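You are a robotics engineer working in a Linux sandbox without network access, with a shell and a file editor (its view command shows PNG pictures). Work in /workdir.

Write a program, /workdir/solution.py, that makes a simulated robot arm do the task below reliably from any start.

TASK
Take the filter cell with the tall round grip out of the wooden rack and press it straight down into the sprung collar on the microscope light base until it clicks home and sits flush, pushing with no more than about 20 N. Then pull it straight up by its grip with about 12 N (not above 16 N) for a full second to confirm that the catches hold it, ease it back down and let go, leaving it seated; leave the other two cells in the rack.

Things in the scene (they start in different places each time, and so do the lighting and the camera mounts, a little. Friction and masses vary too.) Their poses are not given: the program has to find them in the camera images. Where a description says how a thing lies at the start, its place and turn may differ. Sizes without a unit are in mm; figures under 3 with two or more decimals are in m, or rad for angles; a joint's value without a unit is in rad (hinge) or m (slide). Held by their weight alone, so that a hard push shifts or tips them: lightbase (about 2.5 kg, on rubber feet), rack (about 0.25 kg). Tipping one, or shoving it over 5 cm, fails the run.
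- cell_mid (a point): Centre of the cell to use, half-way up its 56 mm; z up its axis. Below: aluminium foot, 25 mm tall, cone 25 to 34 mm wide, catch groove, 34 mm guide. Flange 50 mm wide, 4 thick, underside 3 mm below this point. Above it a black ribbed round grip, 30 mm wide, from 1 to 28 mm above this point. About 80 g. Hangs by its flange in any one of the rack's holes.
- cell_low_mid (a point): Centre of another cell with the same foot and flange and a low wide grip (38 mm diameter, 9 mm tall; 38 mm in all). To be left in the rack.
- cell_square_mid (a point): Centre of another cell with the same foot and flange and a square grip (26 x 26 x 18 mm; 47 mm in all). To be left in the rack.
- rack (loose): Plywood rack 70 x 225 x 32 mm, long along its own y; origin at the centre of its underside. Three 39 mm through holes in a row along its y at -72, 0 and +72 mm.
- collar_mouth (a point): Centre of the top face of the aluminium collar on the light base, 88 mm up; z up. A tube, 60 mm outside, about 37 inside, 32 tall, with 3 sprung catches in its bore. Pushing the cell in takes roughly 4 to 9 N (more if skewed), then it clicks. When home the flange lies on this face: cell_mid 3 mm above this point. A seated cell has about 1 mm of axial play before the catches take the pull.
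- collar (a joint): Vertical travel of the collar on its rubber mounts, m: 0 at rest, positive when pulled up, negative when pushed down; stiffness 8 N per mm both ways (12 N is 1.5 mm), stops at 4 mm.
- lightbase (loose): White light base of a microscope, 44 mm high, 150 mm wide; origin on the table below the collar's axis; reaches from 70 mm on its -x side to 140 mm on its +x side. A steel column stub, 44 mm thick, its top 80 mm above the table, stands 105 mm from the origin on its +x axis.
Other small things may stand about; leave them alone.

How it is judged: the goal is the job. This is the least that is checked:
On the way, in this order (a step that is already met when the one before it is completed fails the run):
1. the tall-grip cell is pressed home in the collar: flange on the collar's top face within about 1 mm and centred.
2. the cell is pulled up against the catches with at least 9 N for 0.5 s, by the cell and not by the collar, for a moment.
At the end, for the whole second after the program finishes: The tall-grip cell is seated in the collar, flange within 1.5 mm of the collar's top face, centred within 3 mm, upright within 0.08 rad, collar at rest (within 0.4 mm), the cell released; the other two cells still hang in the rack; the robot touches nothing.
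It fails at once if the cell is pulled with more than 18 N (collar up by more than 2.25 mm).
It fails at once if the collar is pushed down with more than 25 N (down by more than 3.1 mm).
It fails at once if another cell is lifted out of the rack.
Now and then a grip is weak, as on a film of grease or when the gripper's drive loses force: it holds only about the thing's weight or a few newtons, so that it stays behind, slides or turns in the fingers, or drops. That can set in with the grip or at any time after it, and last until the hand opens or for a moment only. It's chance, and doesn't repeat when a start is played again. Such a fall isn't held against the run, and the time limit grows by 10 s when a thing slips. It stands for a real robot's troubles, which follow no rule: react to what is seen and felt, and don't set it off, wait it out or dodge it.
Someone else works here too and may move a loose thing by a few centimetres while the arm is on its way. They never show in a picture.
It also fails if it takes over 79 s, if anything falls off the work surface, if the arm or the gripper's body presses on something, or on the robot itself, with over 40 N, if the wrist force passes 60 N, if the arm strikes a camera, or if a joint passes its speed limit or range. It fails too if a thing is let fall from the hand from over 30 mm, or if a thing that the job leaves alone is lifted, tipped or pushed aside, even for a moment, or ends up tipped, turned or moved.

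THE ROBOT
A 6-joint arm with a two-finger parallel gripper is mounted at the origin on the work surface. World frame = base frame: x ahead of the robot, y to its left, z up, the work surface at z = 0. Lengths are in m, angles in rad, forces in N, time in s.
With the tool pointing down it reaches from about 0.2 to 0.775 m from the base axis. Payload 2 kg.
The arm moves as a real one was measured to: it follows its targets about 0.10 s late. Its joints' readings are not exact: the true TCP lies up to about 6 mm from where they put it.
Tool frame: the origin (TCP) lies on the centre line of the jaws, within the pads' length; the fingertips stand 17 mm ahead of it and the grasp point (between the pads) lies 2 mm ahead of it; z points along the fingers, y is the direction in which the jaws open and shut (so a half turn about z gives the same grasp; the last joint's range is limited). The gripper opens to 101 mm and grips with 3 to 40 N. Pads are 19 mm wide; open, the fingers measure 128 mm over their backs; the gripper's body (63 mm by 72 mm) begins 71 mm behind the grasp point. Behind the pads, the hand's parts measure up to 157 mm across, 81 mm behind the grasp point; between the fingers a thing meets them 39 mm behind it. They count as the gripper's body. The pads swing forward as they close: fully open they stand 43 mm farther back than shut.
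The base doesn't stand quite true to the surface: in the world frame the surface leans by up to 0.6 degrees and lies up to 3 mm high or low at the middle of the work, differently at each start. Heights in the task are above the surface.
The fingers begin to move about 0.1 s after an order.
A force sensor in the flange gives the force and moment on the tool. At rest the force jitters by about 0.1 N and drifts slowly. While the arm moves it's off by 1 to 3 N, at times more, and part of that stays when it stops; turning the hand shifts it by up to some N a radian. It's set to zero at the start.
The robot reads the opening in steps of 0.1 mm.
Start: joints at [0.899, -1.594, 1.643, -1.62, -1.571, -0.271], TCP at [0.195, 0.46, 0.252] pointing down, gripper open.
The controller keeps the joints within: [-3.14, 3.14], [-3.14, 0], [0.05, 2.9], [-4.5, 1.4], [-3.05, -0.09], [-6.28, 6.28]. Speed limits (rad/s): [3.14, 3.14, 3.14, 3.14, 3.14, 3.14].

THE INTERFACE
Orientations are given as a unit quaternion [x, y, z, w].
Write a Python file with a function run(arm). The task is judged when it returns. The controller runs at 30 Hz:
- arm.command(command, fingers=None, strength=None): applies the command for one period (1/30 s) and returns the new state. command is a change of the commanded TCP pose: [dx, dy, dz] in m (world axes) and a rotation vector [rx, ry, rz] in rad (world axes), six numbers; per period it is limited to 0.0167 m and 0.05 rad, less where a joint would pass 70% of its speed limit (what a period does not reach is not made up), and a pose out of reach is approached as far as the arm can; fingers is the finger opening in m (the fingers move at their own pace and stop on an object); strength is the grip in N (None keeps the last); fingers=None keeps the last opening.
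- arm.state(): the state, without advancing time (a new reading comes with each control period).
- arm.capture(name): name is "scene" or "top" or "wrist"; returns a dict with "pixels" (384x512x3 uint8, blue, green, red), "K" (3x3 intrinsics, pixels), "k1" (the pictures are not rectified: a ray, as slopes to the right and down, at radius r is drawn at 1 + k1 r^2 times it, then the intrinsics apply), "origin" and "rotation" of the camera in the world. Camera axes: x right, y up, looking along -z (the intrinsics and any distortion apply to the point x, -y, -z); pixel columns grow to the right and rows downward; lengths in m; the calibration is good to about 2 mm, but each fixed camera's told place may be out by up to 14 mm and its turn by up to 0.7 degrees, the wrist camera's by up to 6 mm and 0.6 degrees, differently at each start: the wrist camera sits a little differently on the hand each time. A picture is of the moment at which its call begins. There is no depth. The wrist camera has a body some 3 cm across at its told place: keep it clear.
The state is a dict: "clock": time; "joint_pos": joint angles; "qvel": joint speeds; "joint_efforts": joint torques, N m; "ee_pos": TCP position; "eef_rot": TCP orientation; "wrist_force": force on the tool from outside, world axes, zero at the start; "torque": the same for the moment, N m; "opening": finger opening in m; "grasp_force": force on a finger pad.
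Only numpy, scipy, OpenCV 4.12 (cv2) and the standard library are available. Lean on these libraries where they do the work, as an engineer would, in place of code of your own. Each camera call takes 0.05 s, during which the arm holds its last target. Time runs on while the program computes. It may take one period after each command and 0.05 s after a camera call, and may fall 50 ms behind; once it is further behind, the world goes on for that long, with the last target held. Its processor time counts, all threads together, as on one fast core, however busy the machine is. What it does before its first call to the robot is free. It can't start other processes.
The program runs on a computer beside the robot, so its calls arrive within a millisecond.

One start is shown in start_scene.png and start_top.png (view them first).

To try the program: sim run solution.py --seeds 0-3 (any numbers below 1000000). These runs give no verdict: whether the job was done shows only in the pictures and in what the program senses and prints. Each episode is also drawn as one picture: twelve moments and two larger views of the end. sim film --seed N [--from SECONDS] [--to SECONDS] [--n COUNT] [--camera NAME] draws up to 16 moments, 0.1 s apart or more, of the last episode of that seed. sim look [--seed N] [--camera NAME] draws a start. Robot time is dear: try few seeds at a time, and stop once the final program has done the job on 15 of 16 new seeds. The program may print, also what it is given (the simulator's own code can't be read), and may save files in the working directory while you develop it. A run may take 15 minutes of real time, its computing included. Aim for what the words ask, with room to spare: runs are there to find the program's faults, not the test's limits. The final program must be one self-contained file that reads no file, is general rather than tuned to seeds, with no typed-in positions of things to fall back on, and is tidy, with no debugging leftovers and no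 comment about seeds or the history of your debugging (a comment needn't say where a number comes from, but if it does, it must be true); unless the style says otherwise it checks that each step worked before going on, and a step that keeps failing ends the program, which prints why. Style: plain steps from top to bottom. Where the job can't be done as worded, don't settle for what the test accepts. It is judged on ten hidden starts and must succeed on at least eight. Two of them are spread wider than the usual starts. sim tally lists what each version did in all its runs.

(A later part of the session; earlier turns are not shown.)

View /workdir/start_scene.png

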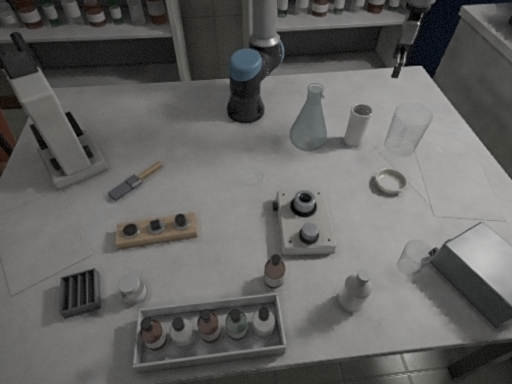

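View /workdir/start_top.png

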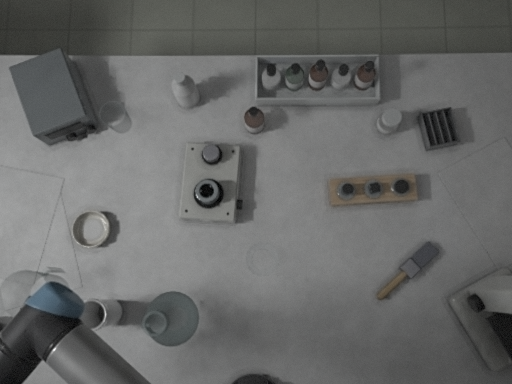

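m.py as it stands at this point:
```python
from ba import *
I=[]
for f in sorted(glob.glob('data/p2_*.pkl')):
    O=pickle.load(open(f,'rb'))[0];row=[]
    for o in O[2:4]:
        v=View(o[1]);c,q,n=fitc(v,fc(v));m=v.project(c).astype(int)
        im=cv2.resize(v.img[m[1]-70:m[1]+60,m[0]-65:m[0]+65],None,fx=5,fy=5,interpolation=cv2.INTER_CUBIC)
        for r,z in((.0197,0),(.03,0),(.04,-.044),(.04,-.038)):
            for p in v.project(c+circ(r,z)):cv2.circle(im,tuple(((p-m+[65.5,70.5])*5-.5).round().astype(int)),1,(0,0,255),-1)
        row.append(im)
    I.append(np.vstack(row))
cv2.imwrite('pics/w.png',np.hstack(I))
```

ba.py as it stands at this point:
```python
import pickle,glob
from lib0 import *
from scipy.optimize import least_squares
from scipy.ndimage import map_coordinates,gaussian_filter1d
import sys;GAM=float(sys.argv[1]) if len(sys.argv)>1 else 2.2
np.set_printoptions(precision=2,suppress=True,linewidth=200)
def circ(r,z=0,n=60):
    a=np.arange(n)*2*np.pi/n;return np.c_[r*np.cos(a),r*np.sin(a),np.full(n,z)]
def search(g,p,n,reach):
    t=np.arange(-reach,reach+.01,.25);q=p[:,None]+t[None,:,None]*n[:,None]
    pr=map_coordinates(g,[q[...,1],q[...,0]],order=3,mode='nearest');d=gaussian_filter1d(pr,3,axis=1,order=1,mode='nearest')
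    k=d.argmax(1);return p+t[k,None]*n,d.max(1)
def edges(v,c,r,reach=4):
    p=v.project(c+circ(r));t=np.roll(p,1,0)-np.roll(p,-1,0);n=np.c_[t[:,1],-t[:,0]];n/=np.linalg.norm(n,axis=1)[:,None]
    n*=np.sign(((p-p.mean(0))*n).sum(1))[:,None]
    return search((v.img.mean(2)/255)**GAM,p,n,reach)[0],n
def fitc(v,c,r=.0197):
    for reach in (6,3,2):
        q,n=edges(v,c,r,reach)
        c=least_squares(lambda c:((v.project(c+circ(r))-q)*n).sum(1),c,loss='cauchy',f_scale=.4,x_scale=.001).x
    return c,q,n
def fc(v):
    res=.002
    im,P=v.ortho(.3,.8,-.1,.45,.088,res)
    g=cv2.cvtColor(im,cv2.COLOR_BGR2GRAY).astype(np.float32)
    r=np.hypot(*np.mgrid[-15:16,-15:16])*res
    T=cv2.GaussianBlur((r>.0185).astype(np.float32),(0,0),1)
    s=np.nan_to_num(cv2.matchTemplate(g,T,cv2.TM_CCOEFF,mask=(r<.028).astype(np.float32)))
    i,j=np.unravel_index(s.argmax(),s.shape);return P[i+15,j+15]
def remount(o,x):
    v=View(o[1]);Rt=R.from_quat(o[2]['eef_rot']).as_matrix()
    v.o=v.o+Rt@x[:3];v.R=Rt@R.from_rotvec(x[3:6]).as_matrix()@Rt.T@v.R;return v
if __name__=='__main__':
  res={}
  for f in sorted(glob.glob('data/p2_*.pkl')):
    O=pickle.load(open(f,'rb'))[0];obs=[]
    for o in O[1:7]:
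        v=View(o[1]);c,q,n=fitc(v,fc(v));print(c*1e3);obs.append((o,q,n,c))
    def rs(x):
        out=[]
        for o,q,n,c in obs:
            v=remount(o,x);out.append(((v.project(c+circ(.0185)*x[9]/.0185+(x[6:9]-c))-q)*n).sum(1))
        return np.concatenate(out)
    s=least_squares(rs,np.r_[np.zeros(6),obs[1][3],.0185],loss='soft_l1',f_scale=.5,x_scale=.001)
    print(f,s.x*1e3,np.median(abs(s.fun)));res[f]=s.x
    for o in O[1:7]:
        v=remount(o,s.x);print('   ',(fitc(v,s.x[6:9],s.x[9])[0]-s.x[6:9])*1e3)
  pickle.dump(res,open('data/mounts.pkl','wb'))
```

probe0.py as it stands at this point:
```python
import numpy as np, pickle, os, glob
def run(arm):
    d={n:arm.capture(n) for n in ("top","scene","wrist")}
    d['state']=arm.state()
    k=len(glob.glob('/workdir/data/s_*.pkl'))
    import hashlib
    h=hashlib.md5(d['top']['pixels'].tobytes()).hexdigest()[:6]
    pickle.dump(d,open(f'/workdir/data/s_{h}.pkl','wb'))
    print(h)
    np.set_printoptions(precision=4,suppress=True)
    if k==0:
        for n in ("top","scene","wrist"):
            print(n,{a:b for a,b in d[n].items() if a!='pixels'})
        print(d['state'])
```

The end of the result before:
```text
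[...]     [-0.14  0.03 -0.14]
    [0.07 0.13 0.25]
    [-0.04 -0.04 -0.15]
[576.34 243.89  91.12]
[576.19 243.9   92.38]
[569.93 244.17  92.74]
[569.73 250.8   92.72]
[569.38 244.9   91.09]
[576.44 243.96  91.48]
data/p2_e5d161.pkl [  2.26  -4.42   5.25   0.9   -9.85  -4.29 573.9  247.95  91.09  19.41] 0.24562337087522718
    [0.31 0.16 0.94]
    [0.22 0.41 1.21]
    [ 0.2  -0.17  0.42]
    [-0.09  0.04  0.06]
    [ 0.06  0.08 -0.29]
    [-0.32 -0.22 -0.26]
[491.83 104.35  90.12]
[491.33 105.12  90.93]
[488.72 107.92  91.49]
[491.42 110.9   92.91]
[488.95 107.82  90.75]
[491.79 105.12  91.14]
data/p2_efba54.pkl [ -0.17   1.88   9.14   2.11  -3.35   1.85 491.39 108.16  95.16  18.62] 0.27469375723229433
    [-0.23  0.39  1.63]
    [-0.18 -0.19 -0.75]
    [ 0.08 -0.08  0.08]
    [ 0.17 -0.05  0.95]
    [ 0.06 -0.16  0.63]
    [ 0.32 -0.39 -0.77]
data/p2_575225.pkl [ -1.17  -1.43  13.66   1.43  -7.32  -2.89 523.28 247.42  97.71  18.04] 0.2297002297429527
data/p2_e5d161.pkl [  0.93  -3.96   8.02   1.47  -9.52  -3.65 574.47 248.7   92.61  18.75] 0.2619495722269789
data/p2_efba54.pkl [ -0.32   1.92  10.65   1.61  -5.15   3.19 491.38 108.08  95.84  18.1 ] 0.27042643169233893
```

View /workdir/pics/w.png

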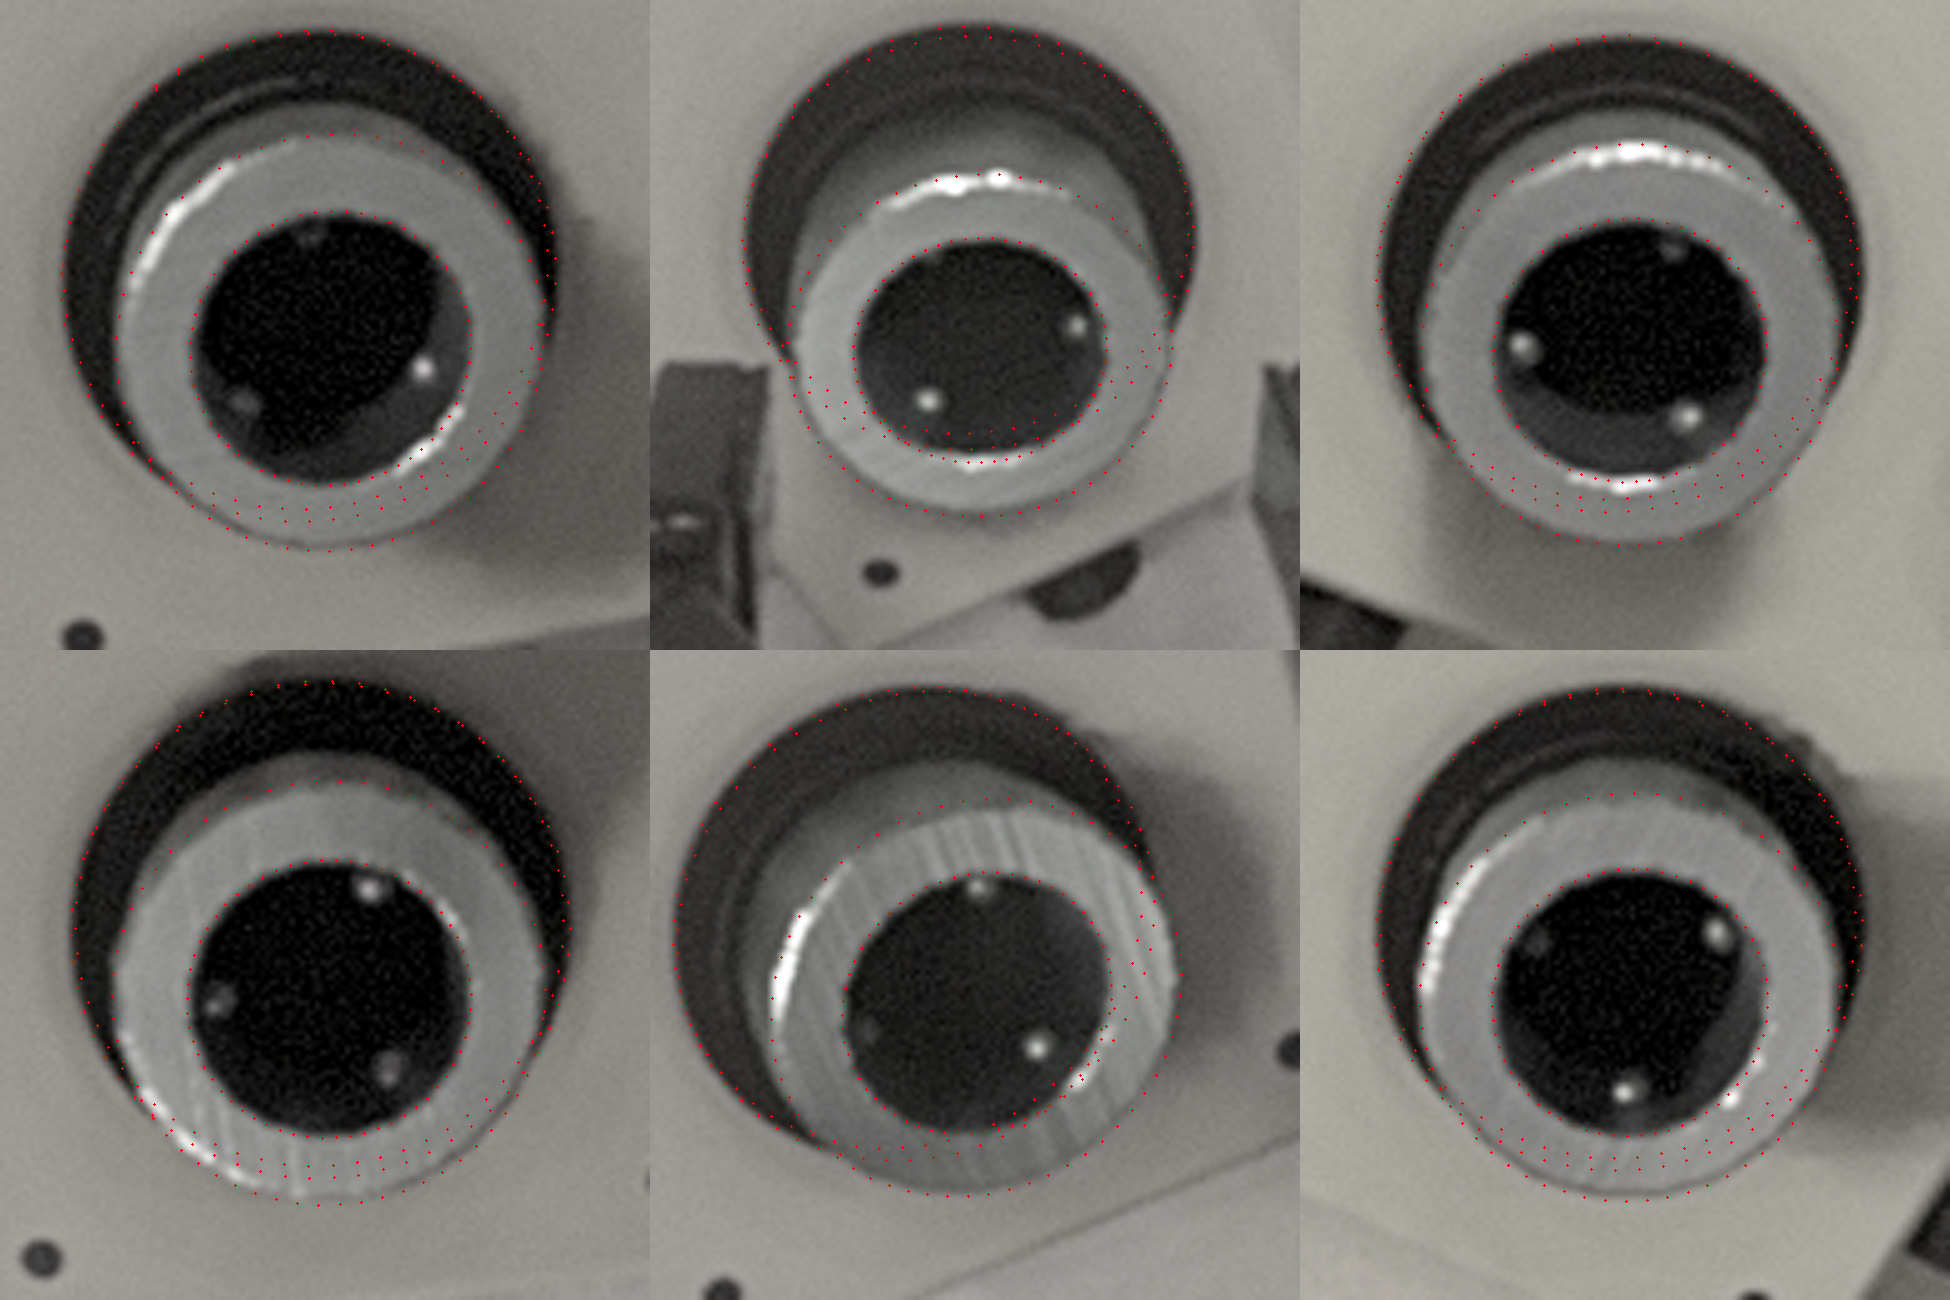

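```bash
cd /workdir; cat > ba2.py <<'E'
from ba import *
def edges2(v,c,r,z,reach=3):
    return edges(v,c+[0,0,z],r,reach)
res={}
for f in sorted(glob.glob('data/p2_*.pkl')):
    O=pickle.load(open(f,'rb'))[0];obs=[]
    for o in O[1:7]:
        v=View(o[1]);c,q,n=fitc(v,fc(v))
        q2,n2=edges2(v,c,.04,-.044)
        d=(v.o-c)[:2];m=circ(1)[:,:2]@d>0
        obs.append((o,q,n,c,q2,n2,m))
    def rs(x):
        out=[]
        for o,q,n,c,q2,n2,m in obs:
            v=remount(o,x);v.K=v.K.copy();v.K[[0,1],[0,1]]*=1+x[11]
            out.append(((v.project(x[6:9]+circ(x[9]))-q)*n).sum(1))
            out.append(((v.project(x[6:9]+circ(x[10],-.044))-q2)*n2).sum(1)[m])
        return np.r_[np.concatenate(out),x[11]*300]
    s=least_squares(rs,np.r_[np.zeros(6),obs[1][3],.0195,.04,0],loss='soft_l1',f_scale=.5,x_scale=.001)
    print(f,s.x*1e3,np.median(abs(s.fun)));res[f]=s.x
    # fingers
    o=O[0];v=remount(o,s.x);Rt=R.from_quat(o[2]['eef_rot']).as_matrix()
    g=np.median([(k[1]['pixels'].mean(2)/255) for k in O],0)**2.2
    def back(p,x0=.0095):
        d=np.c_[cv2.undistortPoints(p[:,None],v.K,v.dist)[:,0],np.ones(len(p))]@v.R.T@Rt;oo=(v.o-o[2]['ee_pos'])@Rt
        return oo+d*((x0-oo[0])/d[:,:1])
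    for sg in(-1,1):
        P=np.array([[.0095,sg*y,.005] for y in (.032,.034,.036)]);p=v.project(P@Rt.T+o[2]['ee_pos'])
        q=search(g,p,np.array([[0,-1.]]*3),8)[0];print(' tip',(back(q)*1e3).ravel())
        p=q[1]+np.array([[sg*(8+k*.3),k] for k in (4,9,14,19,24)])
        q=search(g,p,np.array([[sg,0.]]*5),7)[0];print(' out',(back(q)*1e3)[:,1:].ravel())
pickle.dump(res,open('data/mounts.pkl','wb'))
E
python3 ba2.py
```

```text
data/p2_575225.pkl [  0.08  -2.63   2.49   1.79   7.11  -9.45 523.98 247.76  92.7   19.68  40.84  -0.5 ] 0.2528287901543826
 tip [  9.5  -32.14   6.49   9.5  -34.13   6.19   9.5  -36.14   6.19]
 out [-40.     1.37 -40.03  -4.18 -39.92  -9.42 -39.83 -14.38 -39.73 -19.09]
 tip [ 9.5  32.76  8.32  9.5  34.79  8.32  9.5  36.82  8.32]
 out [ 40.83   3.6   40.92  -2.09  40.74  -7.47  40.31 -12.56  39.53 -17.38]
data/p2_e5d161.pkl [  3.62  -4.41   0.34   4.22  -7.14  -7.57 572.93 246.49  88.47  20.06  41.53  -1.88] 0.23857688358911622
 tip [  9.5  -32.15   6.78   9.5  -34.23   7.39   9.5  -36.25   7.39]
 out [-41.58   2.51 -41.51  -3.11 -41.32  -8.41 -41.39 -13.44 -41.34 -18.22]
 tip [ 9.5  32.83  8.62  9.5  34.87  8.62  9.5  36.91  8.62]
 out [ 40.9    3.89  40.73  -1.81  40.85  -7.21  40.56 -12.33  39.9  -17.18]
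data/p2_efba54.pkl [  0.67   2.06   1.13   6.76   6.5   -5.38 491.67 108.14  91.73  19.51  40.44  -0.75] 0.3459689948465484
 tip [  9.5  -32.32   7.72   9.5  -34.35   7.72   9.5  -36.33   7.42]
 out [-39.95   2.8  -39.99  -2.89 -39.89  -8.27 -39.81 -13.35 -39.72 -18.17]
 tip [ 9.5  32.87  9.27  9.5  34.98  9.59  9.5  37.02  9.59]
 out [ 41.02   4.77  40.96  -1.03  41.05  -6.5   40.74 -11.68  40.44 -16.59]
```

```bash
cd /workdir; cat > vis.py <<'E'
"""Seat the tall-grip filter cell in the light base's collar and prove that its catches hold."""
import itertools

import cv2
import numpy as np
from scipy.ndimage import gaussian_filter1d, map_coordinates
from scipy.optimize import least_squares
from scipy.spatial.transform import Rotation

cv2.setNumThreads(1)

UP = np.array([0.0, 0.0, 1.0])
UPRIGHT = Rotation.identity()

# Things (m). A cell's origin is 3 mm above its flange's underside.
RACK_TOP, RACK_LENGTH, RACK_WIDTH, HOLE_PITCH = 0.032, 0.225, 0.070, 0.072
COLLAR_TOP = 0.088
FLANGE_UNDER, FOOT_END = 0.003, 0.028

# Hand (m).
READY_OPENING = 0.055


def circle(radius, z):
    angle = np.linspace(0, 2 * np.pi, 48, endpoint=False)
    return np.c_[radius * np.cos(angle), radius * np.sin(angle), np.full(len(angle), z)]


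def cylinder(radius, bottom, top):
    return np.r_[circle(radius, bottom), circle(radius, top)]


def box(xs, ys, zs):
    return np.array(list(itertools.product(xs, ys, zs)), float)


# Convex parts, each given by points on it.
TALL_GRIP = cylinder(0.015, 0.001, 0.028)
LOW_GRIP = cylinder(0.019, 0.001, 0.010)
SQUARE_GRIP = box((-0.013, 0.013), (-0.013, 0.013), (0.001, 0.019))
FLANGE = cylinder(0.025, -0.003, 0.001)
FOOT = np.r_[cylinder(0.017, -0.018, -0.003), circle(0.0125, -FOOT_END)]
BORE = circle(0.0196, 0.0)
COLLAR_TUBE = cylinder(0.031, -0.032, 0.0)
COLLAR_MOUNT = circle(0.0406, -0.044)


# ---------------------------------------------------------------- pictures

class View:
    """A picture with its camera model."""

    def __init__(self, shot):
        self.pixels = shot["pixels"].astype(np.float32)
        self.K, self.k1 = np.array(shot["K"]), shot["k1"]
        self.origin = np.array(shot["origin"])
        self.axes = Rotation.from_quat(shot["rotation"]).as_matrix() * [1, -1, -1]
        total = self.pixels.sum(axis=2)
        self.light = total / np.median(total)
        self.wood = (self.pixels[..., 2] - self.pixels[..., 0]) / (total + 30)
        self.wood = np.clip((self.wood - np.median(self.wood)) / 0.08, 0, 1)

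    def project(self, points):
        local = (points - self.origin) @ self.axes
        slope = local[..., :2] / local[..., 2:]
        slope = slope * (1 + self.k1 * (slope ** 2).sum(axis=-1, keepdims=True))
        return slope * np.diag(self.K)[:2] + self.K[:2, 2]

    def plan(self, image, centre, reach, step):
        """The image laid out on the level plane through centre, and each sample's place."""
        offsets = np.arange(-reach, reach, step)
        dx, dy = np.meshgrid(offsets, offsets, indexing="ij")
        places = centre + np.dstack([dx, dy, np.zeros_like(dx)])
        where = self.project(places).astype(np.float32)
        return cv2.remap(image, where, None, cv2.INTER_LINEAR), places

    def outline(self, points, hidden_by=()):
        """Points along a convex part's visible silhouette, and its outward normals in the picture."""
        flat = self.project(points)
        hull = cv2.convexHull(flat.astype(np.float32), returnPoints=False).ravel()
        hull = np.r_[hull, hull[0]]
        sides = np.diff(flat[hull], axis=0)
        lengths = np.linalg.norm(sides, axis=1)
        ends = np.r_[0, np.cumsum(lengths)]
        along = np.linspace(0, ends[-1], 60, endpoint=False)
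        side = np.searchsorted(ends, along, side="right") - 1
        rim = np.column_stack([np.interp(along, ends, column) for column in points[hull].T])
        normals = sides[side, ::-1] * [1, -1] / lengths[side, None]
        seen = np.ones(len(rim), bool)
        for cover in hidden_by:
            cover = cv2.convexHull(self.project(cover).astype(np.float32))
            seen &= [cv2.pointPolygonTest(cover, tuple(p), True) < -2 for p in self.project(rim)]
        return rim[seen], normals[seen]

    def edges(self, image, rim, normals, reach, signed=True):
        """The steepest rise of the image within reach pixels along each normal: where, and how steep."""
        steps = np.arange(-reach - 2, reach + 2.01, 0.25)
        lines = self.project(rim)[:, None] + steps[:, None] * normals[:, None]
        profile = map_coordinates(image, [lines[..., 1], lines[..., 0]], order=1, mode="nearest")
        rise = 4 * gaussian_filter1d(profile, 3, axis=1, order=1)[:, 8:-8]
        rise = rise if signed else abs(rise)
        return lines[np.arange(len(rim)), rise.argmax(axis=1) + 8], rise.max(axis=1)


def best_match(plan, places, template, mask=None):
    """Correlation and place of the template's best match."""
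    score = cv2.matchTemplate(plan, template.astype(np.float32), cv2.TM_CCOEFF_NORMED, mask=mask)
    _, best, _, (column, row) = cv2.minMaxLoc(np.nan_to_num(score, posinf=0, neginf=0))
    return best, places[row + len(template) // 2, column + len(template) // 2]


def fit_edges(view, model, place, turn, spread, reaches=(6, 3, 2, 1.5)):
    """Move a model until its outlines lie on the picture's edges.

    model(place, turn) lists (image, rim, normals, signed) for each outline; spread says how far
    each of the six freedoms may be expected to move. Returns the place, the turn and the share
    of the outlines that found an edge.
    """
    spread = np.array(spread)
    first_place, first_turn, change = place, turn, np.zeros(6)

    def moved(change):
        return (first_place + change[:3] * spread[:3],
                Rotation.from_rotvec(change[3:] * spread[3:]) * first_turn)

    for reach in reaches:
        found = [(rim, normals, *view.edges(image, rim, normals, reach, signed))
                 for image, rim, normals, signed in model(place, turn)]
        rim, normals, edge, steepness = (np.concatenate(column) for column in zip(*found))
        local = turn.inv().apply(rim - place)
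        weight = np.clip(steepness / 0.04, 0, 1)

        def gaps(change):
            place, turn = moved(change)
            return ((view.project(place + turn.apply(local)) - edge) * normals).sum(axis=1)

        change = least_squares(lambda c: np.r_[gaps(c) * weight, 0.5 * c], change,
                               loss="cauchy", f_scale=0.25 * reach, max_nfev=12).x
        place, turn = moved(change)
    return place, turn, np.mean((abs(gaps(change)) < 1) & (steepness > 0.02))


def find_rack(view, near, reach):
    """Centre of the rack's top and the heading of its length, or None."""
    step = 0.003
    plan, places = view.plan(cv2.blur(view.wood, (2, 2)), np.r_[near[:2], RACK_TOP], reach + 0.135, step)
    dx, dy = np.mgrid[-44:45, -44:45] * step
    matches = []
    for heading in np.radians(np.arange(-20, 160, 3)):
        along = dx * np.cos(heading) + dy * np.sin(heading)
        across = dy * np.cos(heading) - dx * np.sin(heading)
        template = (abs(along) < RACK_LENGTH / 2) & (abs(across) < RACK_WIDTH / 2)
        for hole in (-HOLE_PITCH, 0, HOLE_PITCH):
            template &= np.hypot(along - hole, across) > 0.024
        matches.append((*best_match(plan, places, template), heading))
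    score, centre, heading = max(matches, key=lambda match: match[0])
    return (centre, heading) if score > 0.55 else None


def spot_collar(view, near, reach):
    """Rough place of the collar's mouth, a dark bore in a bright ring, or None."""
    step = 0.002
    plan, places = view.plan(view.light, np.r_[near[:2], COLLAR_TOP], reach + 0.036, step)
    radius = np.hypot(*np.mgrid[-18:19, -18:19]) * step
    template = cv2.GaussianBlur(((radius > 0.019) & (radius < 0.030)).astype(np.float32), (0, 0), 1)
    score, mouth = best_match(plan, places, template, (radius < 0.033).astype(np.float32))
    return mouth if score > 0.5 else None


def measure_collar(view, near, hidden_by=()):
    """Centre of the collar's mouth from a close picture, or None."""
    def model(place, _):
        return [(view.light, *view.outline(place + BORE, hidden_by), True),
                (view.light, *view.outline(place + COLLAR_MOUNT, [place + COLLAR_TUBE, *hidden_by]), True)]

    rough = spot_collar(view, near, 0.08)
    if rough is None:
        return None
    mouth, _, support = fit_edges(view, model, rough, UPRIGHT, [0.01] * 3 + [0] * 3)
    print("collar",support)
    return mouth if support > 0.6 else None


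def measure_racked_cell(view, near):
    """Origin of the cell that hangs near the given place, from its flange against the wood, or None."""
    def model(place, _):
        return [(view.wood, *view.outline(place + FLANGE, [place + TALL_GRIP]), True)]

    cell, _, support = fit_edges(view, model, near, UPRIGHT, [0.01, 0.01, 0.004, 0, 0, 0], (8, 4, 2, 1.5))
    print("flange",round(support,2),end=' ')
    return cell if support > 0.6 else None


def tall_grip_lead(view, cell):
    """By how much the tall grip explains the upright cell's dark silhouette better than the other grips."""
    def contrast(grip):
        _, steepness = view.edges(np.log(view.light + 0.05), *view.outline(cell + grip), 0.75)
        return np.clip(steepness / 0.1, 0, 1).mean()

    squares = [Rotation.from_euler("z", turn, degrees=True).apply(SQUARE_GRIP) for turn in range(0, 90, 6)]
    print(np.round([contrast(TALL_GRIP),contrast(LOW_GRIP),max(map(contrast,squares))],2),end=' ')
    return contrast(TALL_GRIP) - max(contrast(grip) for grip in [LOW_GRIP, *squares])


def measure_fingers(views, place, turn):
    """Pose at which the wrist camera sees the hand, or None. The fingers stand at READY_OPENING.

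    The pictures differ only in background, which their median removes. The pose is for the last one.
    """
    view = views[-1]
    light = np.median([each.light for each in views], axis=0)
    tip = np.linspace([0.0095, 0.0315, 0.0075], [0.0095, 0.0375, 0.0075], 8)
    back = np.linspace([0.0095, 0.0405, 0.003], [0.0095, 0.0405, -0.012], 10)

    def model(place, turn):
        outlines = []
        for side in (1, -1):
            for line, sense in ((tip, side), (back, side)):
                rim = place + turn.apply(line * [1, side, 1])
                way = np.diff(view.project(rim[[0, -1]]), axis=0)[0]
                normal = sense * way[::-1] * [1, -1] / np.linalg.norm(way)
                outlines.append((light, rim, np.tile(normal, (len(rim), 1)), True))
        return outlines

    place, turn, support = fit_edges(view, model, place, turn, [0.005] * 3 + [0.003] * 3, (14, 8, 4, 2, 1.5))
    print("fingers",support)
    return (place, turn) if support > 0.7 else None
E
cat > m.py <<'E'
from vis import *
import pickle,glob,time
np.set_printoptions(precision=1,suppress=True,linewidth=200)
for f in sorted(glob.glob('data/s_*.pkl')):
    v=View(pickle.load(open(f,'rb'))['top']);t=time.time()
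    print(find_rack(v,np.array([.5,0]),.45),spot_collar(v,np.array([.5,0]),.45),round(time.time()-t,2))
np.set_printoptions(precision=2)
for f in sorted(glob.glob('data/p2_*.pkl')):
    O=pickle.load(open(f,'rb'))[0];print(f)
    for ks in ((0,1,7),(2,3,4),(8,9,10),(0,)):
        s=O[ks[-1]][2];p=s['ee_pos'];r=Rotation.from_quat(s['eef_rot'])
        pp,rr=measure_fingers([View(O[k][1]) for k in ks],p,r);print(rr.inv().apply(p-pp)*1e3,(rr.inv()*r).as_rotvec()*1e3)
        if ks==(0,1,7):
            v=View(O[7][1]);mo=rr.inv().apply(v.origin-pp);ma=rr.inv().as_matrix()@v.axes
    def V(k):
        s=O[k][2];r=Rotation.from_quat(s['eef_rot']);v=View(O[k][1]);v.origin=s['ee_pos']+r.apply(mo);v.axes=r.as_matrix()@ma;return v
    for k in range(1,7):
        print(measure_collar(V(k),O[1][2]['ee_pos'])*1e3)
    t=time.time();c,h=find_rack(V(7),O[7][2]['ee_pos'],.08);print(time.time()-t)
    for i in (-1,0,1):
        p=c+[i*.072*np.cos(h),i*.072*np.sin(h),.003]
        for k in (7,9+i):
            t=time.time();p=measure_racked_cell(V(k),p);l=tall_grip_lead(V(k),p);print(p*1e3,round(l,2),round(time.time()-t,3))
E
python3 m.py
```

```text
(array([ 0.7, -0.1,  0. ]), np.float64(1.9547687622336491)) [0.6 0.2 0.1] 0.22
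(array([ 0.6, -0.1,  0. ]), np.float64(2.2165681500327987)) [0.5 0.2 0.1] 0.2
(array([ 0.5, -0.1,  0. ]), np.float64(1.3264502315156905)) [0.5 0.2 0.1] 0.2
(array([ 0.5, -0.2,  0. ]), np.float64(1.6929693744344996)) [0.5 0.1 0.1] 0.2
(array([ 0.5, -0.2,  0. ]), np.float64(1.4835298641951802)) [0.5 0.2 0.1] 0.21
(array([ 0.6, -0.2,  0. ]), np.float64(1.3264502315156905)) [0.5 0.2 0.1] 0.2
(array([ 0.5, -0.1,  0. ]), np.float64(1.2217304763960306)) [0.6 0.2 0.1] 0.21
(array([ 0.5, -0.3,  0. ]), np.float64(1.2217304763960306)) [0.6 0.3 0.1] 0.21
(array([ 0.6, -0.1,  0. ]), np.float64(1.064650843716541)) [0.6 0.1 0.1] 0.22
(array([ 0.6, -0.1,  0. ]), np.float64(1.6929693744344996)) [0.6 0.2 0.1] 0.2
(array([ 0.5, -0.3,  0. ]), np.float64(1.6406094968746698)) [0.5 0.3 0.1] 0.2
(array([ 0.6, -0.2,  0. ]), np.float64(1.064650843716541)) [0.6 0.3 0.1] 0.2
(array([ 0.4, -0.2,  0. ]), np.float64(1.1693705988362009)) [0.5 0.2 0.1] 0.22
(array([ 0.6, -0.2,  0. ]), np.float64(0.9075712110370514)) [0.6 0.3 0.1] 0.21
(array([ 0.5, -0.2,  0. ]), np.float64(1.7976891295541595)) [0.5 0.1 0.1] 0.2
(array([ 0.6, -0.3,  0. ]), np.float64(0.8028514559173916)) [0.4 0.2 0.1] 0.21
data/p2_575225.pkl
fingers 1.0
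[ 1.98 -2.43  2.81] [-1.11  0.02  1.5 ]
fingers 1.0
[ 1.74 -2.28  3.13] [-0.66  0.01  2.45]
fingers 1.0
[ 2.06 -2.41  2.81] [-1.32  0.02  1.36]
fingers 1.0
[ 1.88 -2.46  2.99] [-0.77 -0.14  1.2 ]
collar 0.9183673469387755
[524.   245.82  88.42]
collar 0.8865979381443299
[524.37 246.75  90.89]
collar 0.9278350515463918
[523.85 247.48  91.8 ]
collar 0.9381443298969072
[523.72 248.23  90.72]
collar 0.875
[524.4  248.05  95.34]
collar 0.8282828282828283
[524.43 247.08  91.61]
0.07398271560668945
flange 1.0 [0.75 0.71 0.99] [ 539.05 -246.84   33.47] -0.23 0.04
flange 1.0 [0.49 0.54 1.  ] [ 540.06 -244.04   36.9 ] -0.5 0.038
flange 1.0 [0.93 0.6  0.73] [ 557.5  -173.19   37.57] 0.2 0.04
flange 0.96 [0.92 0.43 0.61] [ 557.36 -172.76   39.17] 0.32 0.039
flange 1.0 [0.39 0.99 0.44] [ 575.34 -101.78   39.53] -0.6 0.039
flange 1.0 [0.4  1.   0.69] [ 574.68 -102.84   37.82] -0.6 0.038
data/p2_e5d161.pkl
fingers 0.9722222222222222
[ 1.6  -3.76  1.52] [ 0.5  -0.2  -1.03]
fingers 0.9722222222222222
[ 1.53 -3.77  1.52] [ 0.35 -0.04 -1.13]
fingers 0.9722222222222222
[ 1.67 -3.81  1.39] [ 0.46 -0.03 -1.49]
fingers 0.9444444444444444
[ 1.53 -3.78  2.09] [  0.08  -0.01 -10.18]
collar 0.9285714285714286
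[574.06 246.56  87.94]
collar 0.8775510204081632
[574.21 247.13  90.52]
collar 0.8865979381443299
[572.92 246.28  90.21]
collar 0.9183673469387755
[572.22 247.46  90.58]
collar 0.865979381443299
[573.19 246.66  89.83]
collar 0.8484848484848485
[574.34 247.17  90.24]
0.0706791877746582
flange 1.0 [0.84 0.65 0.99] [ 546.93 -311.86   28.86] -0.16 0.04
flange 1.0 [0.77 0.43 0.95] [ 548.19 -310.12   33.41] -0.17 0.039
flange 1.0 [0.98 0.47 0.75] [ 593.36 -252.39   31.5 ] 0.23 0.04
flange 0.98 [0.96 0.3  0.62] [ 591.96 -253.     32.1 ] 0.34 0.036
flange 0.97 [0.41 0.94 0.4 ] [ 639.06 -194.12   30.22] -0.53 0.038
flange 1.0 [0.42 0.99 0.69] [ 635.62 -195.72   31.26] -0.57 0.038
data/p2_efba54.pkl
fingers 1.0
[2.36 1.05 0.31] [-0.57  0.06  0.59]
fingers 1.0
[2.15 1.1  0.39] [-0.79 -0.07  1.94]
fingers 1.0
[2.32 1.07 0.25] [-0.59 -0.08  3.64]
fingers 1.0
[2.39 0.99 0.31] [-0.43 -0.05  0.55]
collar 0.9183673469387755
[493.25 105.2   84.53]
collar 0.9072164948453608
[492.47 106.73  87.56]
collar 0.875
[491.42 107.25  91.5 ]
collar 0.9583333333333334
[491.01 108.93  90.21]
collar 0.8235294117647058
[491.83 107.25  93.98]
collar 0.8787878787878788
[492.73 106.91  89.41]
0.08090925216674805
flange 1.0 [0.94 0.53 0.75] [ 554.47 -242.17   23.63] 0.19 0.037
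flange 1.0 [0.87 0.36 0.54] [ 552.15 -235.59   33.15] 0.33 0.043
flange 1.0 [0.85 0.69 0.93] [ 535.49 -165.65   32.26] -0.09 0.042
flange 1.0 [0.63 0.56 0.99] [ 535.03 -165.5    33.15] -0.36 0.044
flange 1.0 [0.49 0.99 0.46] [517.6  -93.45  35.86] -0.5 0.041
flange 1.0 [0.59 0.99 0.69] [517.77 -95.15  33.82] -0.4 0.039
```

```bash
cd /workdir; cat vis.py > t1.py; cat >> t1.py <<'E'

PERIOD=1/30
def pointing_down(heading):
    return Rotation.from_euler("xz", [np.pi, heading])
class Robot:
    def __init__(self, arm):
        self.arm, self.state = arm, arm.state()
        self.place, self.turn = self.pose()
        self.mount = None
        self.zero=np.zeros(3)
    def pose(self):
        return np.array(self.state["ee_pos"]), Rotation.from_quat(self.state["eef_rot"])
    def force(self): return np.array(self.state['wrist_force'])-self.zero
    def step(self, shift=np.zeros(3), spin=np.zeros(3), **fingers):
        self.state = self.arm.command(np.r_[shift, spin], **fingers)
        self.place = self.place + shift
        self.turn = Rotation.from_rotvec(spin) * self.turn
    def wait(self, seconds, **fingers):
        for _ in range(round(seconds / PERIOD)):
            self.step(**fingers)
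    def tare(self):
        F=[]
        for i in range(10):
            self.step();F.append(self.state['wrist_force'])
        self.zero=np.mean(F,0)
    def move(self, place, turn=None, speed=0.25, settle=0.3):
        shift = place - self.place
        spin = np.zeros(3) if turn is None else (turn * self.turn.inv()).as_rotvec()
        seconds = max(np.pi / 2 * np.linalg.norm(shift) / speed, 1.4 * np.linalg.norm(spin), 0.5)
        for share in np.diff(0.5 - 0.5 * np.cos(np.linspace(0, np.pi, int(seconds / PERIOD) + 1))):
            self.step(shift * share, spin * share)
        self.wait(settle)
    def look(self):
        view = View(self.arm.capture("wrist"))
        if self.mount:
            place, turn = self.pose()
            view.origin, view.axes = place + turn.apply(self.mount[0]), turn.as_matrix() @ self.mount[1]
        return view
def run(arm):
    np.set_printoptions(precision=4,suppress=True)
    r=Robot(arm);top=View(arm.capture('top'))
    rack,heading=find_rack(top,np.array([.5,0]),.45);col=spot_collar(top,np.array([.5,0]),.45)
    turn=pointing_down(heading);ahead=turn.apply([1,0,0])
    r.step(fingers=READY_OPENING)
    r.move(r.place+.03*UP);views=[r.look()]
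    r.move(np.r_[col[:2],.24],turn);views.append(r.look())
    r.move(np.r_[rack[:2],.21]);views.append(r.look())
    p,t=measure_fingers(views,*r.pose());r.mount=(t.inv().apply(views[-1].origin-p),t.inv().as_matrix()@views[-1].axes)
    v=r.look();rack,heading=find_rack(v,rack,.08)
    cs=[measure_racked_cell(v,rack+[k*.072*np.cos(heading),k*.072*np.sin(heading),.003]) for k in(-1,0,1)]
    c=max(cs,key=lambda c:tall_grip_lead(v,c))
    r.move(np.r_[c[:2],.10]);v=r.look();c=measure_racked_cell(v,np.r_[c[:2],.035]);print(c,tall_grip_lead(v,c))
    r.move(c+.021*UP,speed=.1);v=r.look();print(measure_racked_cell(v,c));r.tare()
    r.wait(.8,fingers=0,strength=30);print('grip',r.state['opening'],r.state['grasp_force'],r.force())
    r.look()
    r.move(r.place+.035*UP,speed=.06);r.look()
    r.move(np.r_[r.place[:2],.19],settle=0)
    r.move(np.r_[col[:2],.19]-.035*ahead);v=r.look();col=measure_collar(v,col);print(col)
    r.move(np.r_[col[:2],.165]-.04*ahead);v=r.look();col=measure_collar(v,col);print(col)
    r.move(col+(.021+.028+.008)*UP);r.look();r.tare()
    def push(F,T):
        for i in range(int(T*30)):
            f=r.force();lat=f[:2]*max(0,1-2/np.linalg.norm(f[:2]))
            r.step(np.r_[lat*.0003,np.clip((f[2]-F)*.0004,-.006,.006)]*PERIOD)
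    push(15,9);r.look()
    push(0,1.5);push(-12,4);push(0,2)
    r.wait(.8,fingers=.055);print(r.force());r.look()
    r.move(r.place+.05*UP,speed=.1);r.look()
E
cat > tail.py <<'E'

import pickle as _pk, hashlib as _hl
_run=run
class _Rec:
    def __init__(s,a): s.a=a;s.log=[];s.shots=[];s.cmd=np.array(a.state()['ee_pos']);s.hook=globals().get('_hook')
    def state(s): return s.a.state()
    def command(s,c,**k):
        if s.hook: k=s.hook(s,k)
        st=s.a.command(c,**k);s.cmd=s.cmd+c[:3]
        s.log.append(np.r_[st['clock'],s.cmd,st['ee_pos'],st['wrist_force'],st['opening'],st['grasp_force'],st['torque']]);return st
    def capture(s,n):
        st=s.a.state();d=s.a.capture(n);s.shots.append((n,d,st));return d
def run(arm):
    r=_Rec(arm)
    try:_run(r)
    finally:
        for n in('top','scene'):r.capture(n)
        h=_hl.md5(r.shots[0][1]['pixels'].tobytes()).hexdigest()[:6];print('rec',h)
        _pk.dump((r.shots,np.array(r.log)),open(f'/workdir/data/r_{h}.pkl','wb'))
E
cat > show.py <<'E'
import sys,pickle,cv2,numpy as np
def plot(L,t0=0,t1=1e9,W=1500,H=220):
    L=L[(L[:,0]>=t0)&(L[:,0]<=t1)];out=[]
    for name,cols in(('z cmd/ee mm',L[:,[3,6]]*1e3),('F xyz',L[:,7:10]),('xy-xy0 mm',(L[:,4:6]-L[-1,4:6])*1e3),('open,grasp',L[:,10:12]*[1e3,1])):
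        im=np.full((H,W,3),255,np.uint8);lo,hi=cols.min(),cols.max()+1e-6
        X=lambda t:(t-L[0,0])/(L[-1,0]-L[0,0])*(W-60)+50;Y=lambda y:H-15-(y-lo)/(hi-lo)*(H-30)
        for y in np.linspace(lo,hi,6):cv2.line(im,(50,int(Y(y))),(W,int(Y(y))),(220,)*3);cv2.putText(im,'%.1f'%y,(0,int(Y(y))),0,.4,(0,0,0))
        for t in range(int(L[0,0])+1,int(L[-1,0])+1):cv2.line(im,(int(X(t)),0),(int(X(t)),H),(230,)*3);cv2.putText(im,str(t),(int(X(t)),H-2),0,.35,(0,0,0))
        for c,k in zip(cols.T,[(0,0,255),(0,160,0),(255,0,0)]):cv2.polylines(im,[np.c_[X(L[:,0]),Y(c)].astype(np.int32)],False,k,1,cv2.LINE_AA)
        cv2.putText(im,name,(60,12),0,.5,(0,0,0));out.append(im)
    return np.vstack(out)
if __name__=='__main__':
    S,L=pickle.load(open(f'data/r_{sys.argv[1]}.pkl','rb'))
    cv2.imwrite('pics/plot.png',plot(L,*map(float,sys.argv[2:])))
    I=[]
    for n,d,s in S:
        im=d['pixels'].copy();cv2.putText(im,'%d %.1f'%(len(I),s['clock']),(5,20),0,.6,(0,0,255));I.append(im)
    I+=[I[0]*0]*(-len(I)%4)
    cv2.imwrite('pics/shots.png',np.vstack([np.hstack(I[i:i+4]) for i in range(0,len(I),4)]))
E
cat t1.py tail.py > dev.py; sim run dev.py --seeds 0; python3 show.py 03968c 18.5
```

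View /workdir/pics/plot.png

View /workdir/pics/shots.png

```text
seed 0: ran (35.48 s, 0.26 s of it while the program computed)
  peaks (forces smoothed over 0.04 s; joint_speed as a share of its limit): {'wrist_N': 14.61, 'joint_speed': 0.26}
  printed:
    fingers 1.0
    flange 1.0 flange 1.0 flange 1.0 [0.77 0.6  0.99] [0.63 0.98 0.68] [0.99 0.53 0.77] flange 1.0 [0.96 0.27 0.5 ] [ 0.6439 -0.0525  0.0362] 0.46757922
    flange 1.0 [ 0.6438 -0.0523  0.0376]
    grip 0.028914 27.392876915400848 [ 0.0371 -0.0633  2.686 ]
    collar 0.865979381443299
    [0.6078 0.1491 0.0889]
    collar 0.8865979381443299
    [0.6078 0.1493 0.0897]
    [0.584  0.1184 0.8509]
    rec 03968c
seed 0 drawn, picture: /workdir/pics/film_22_0.png
1 run
```

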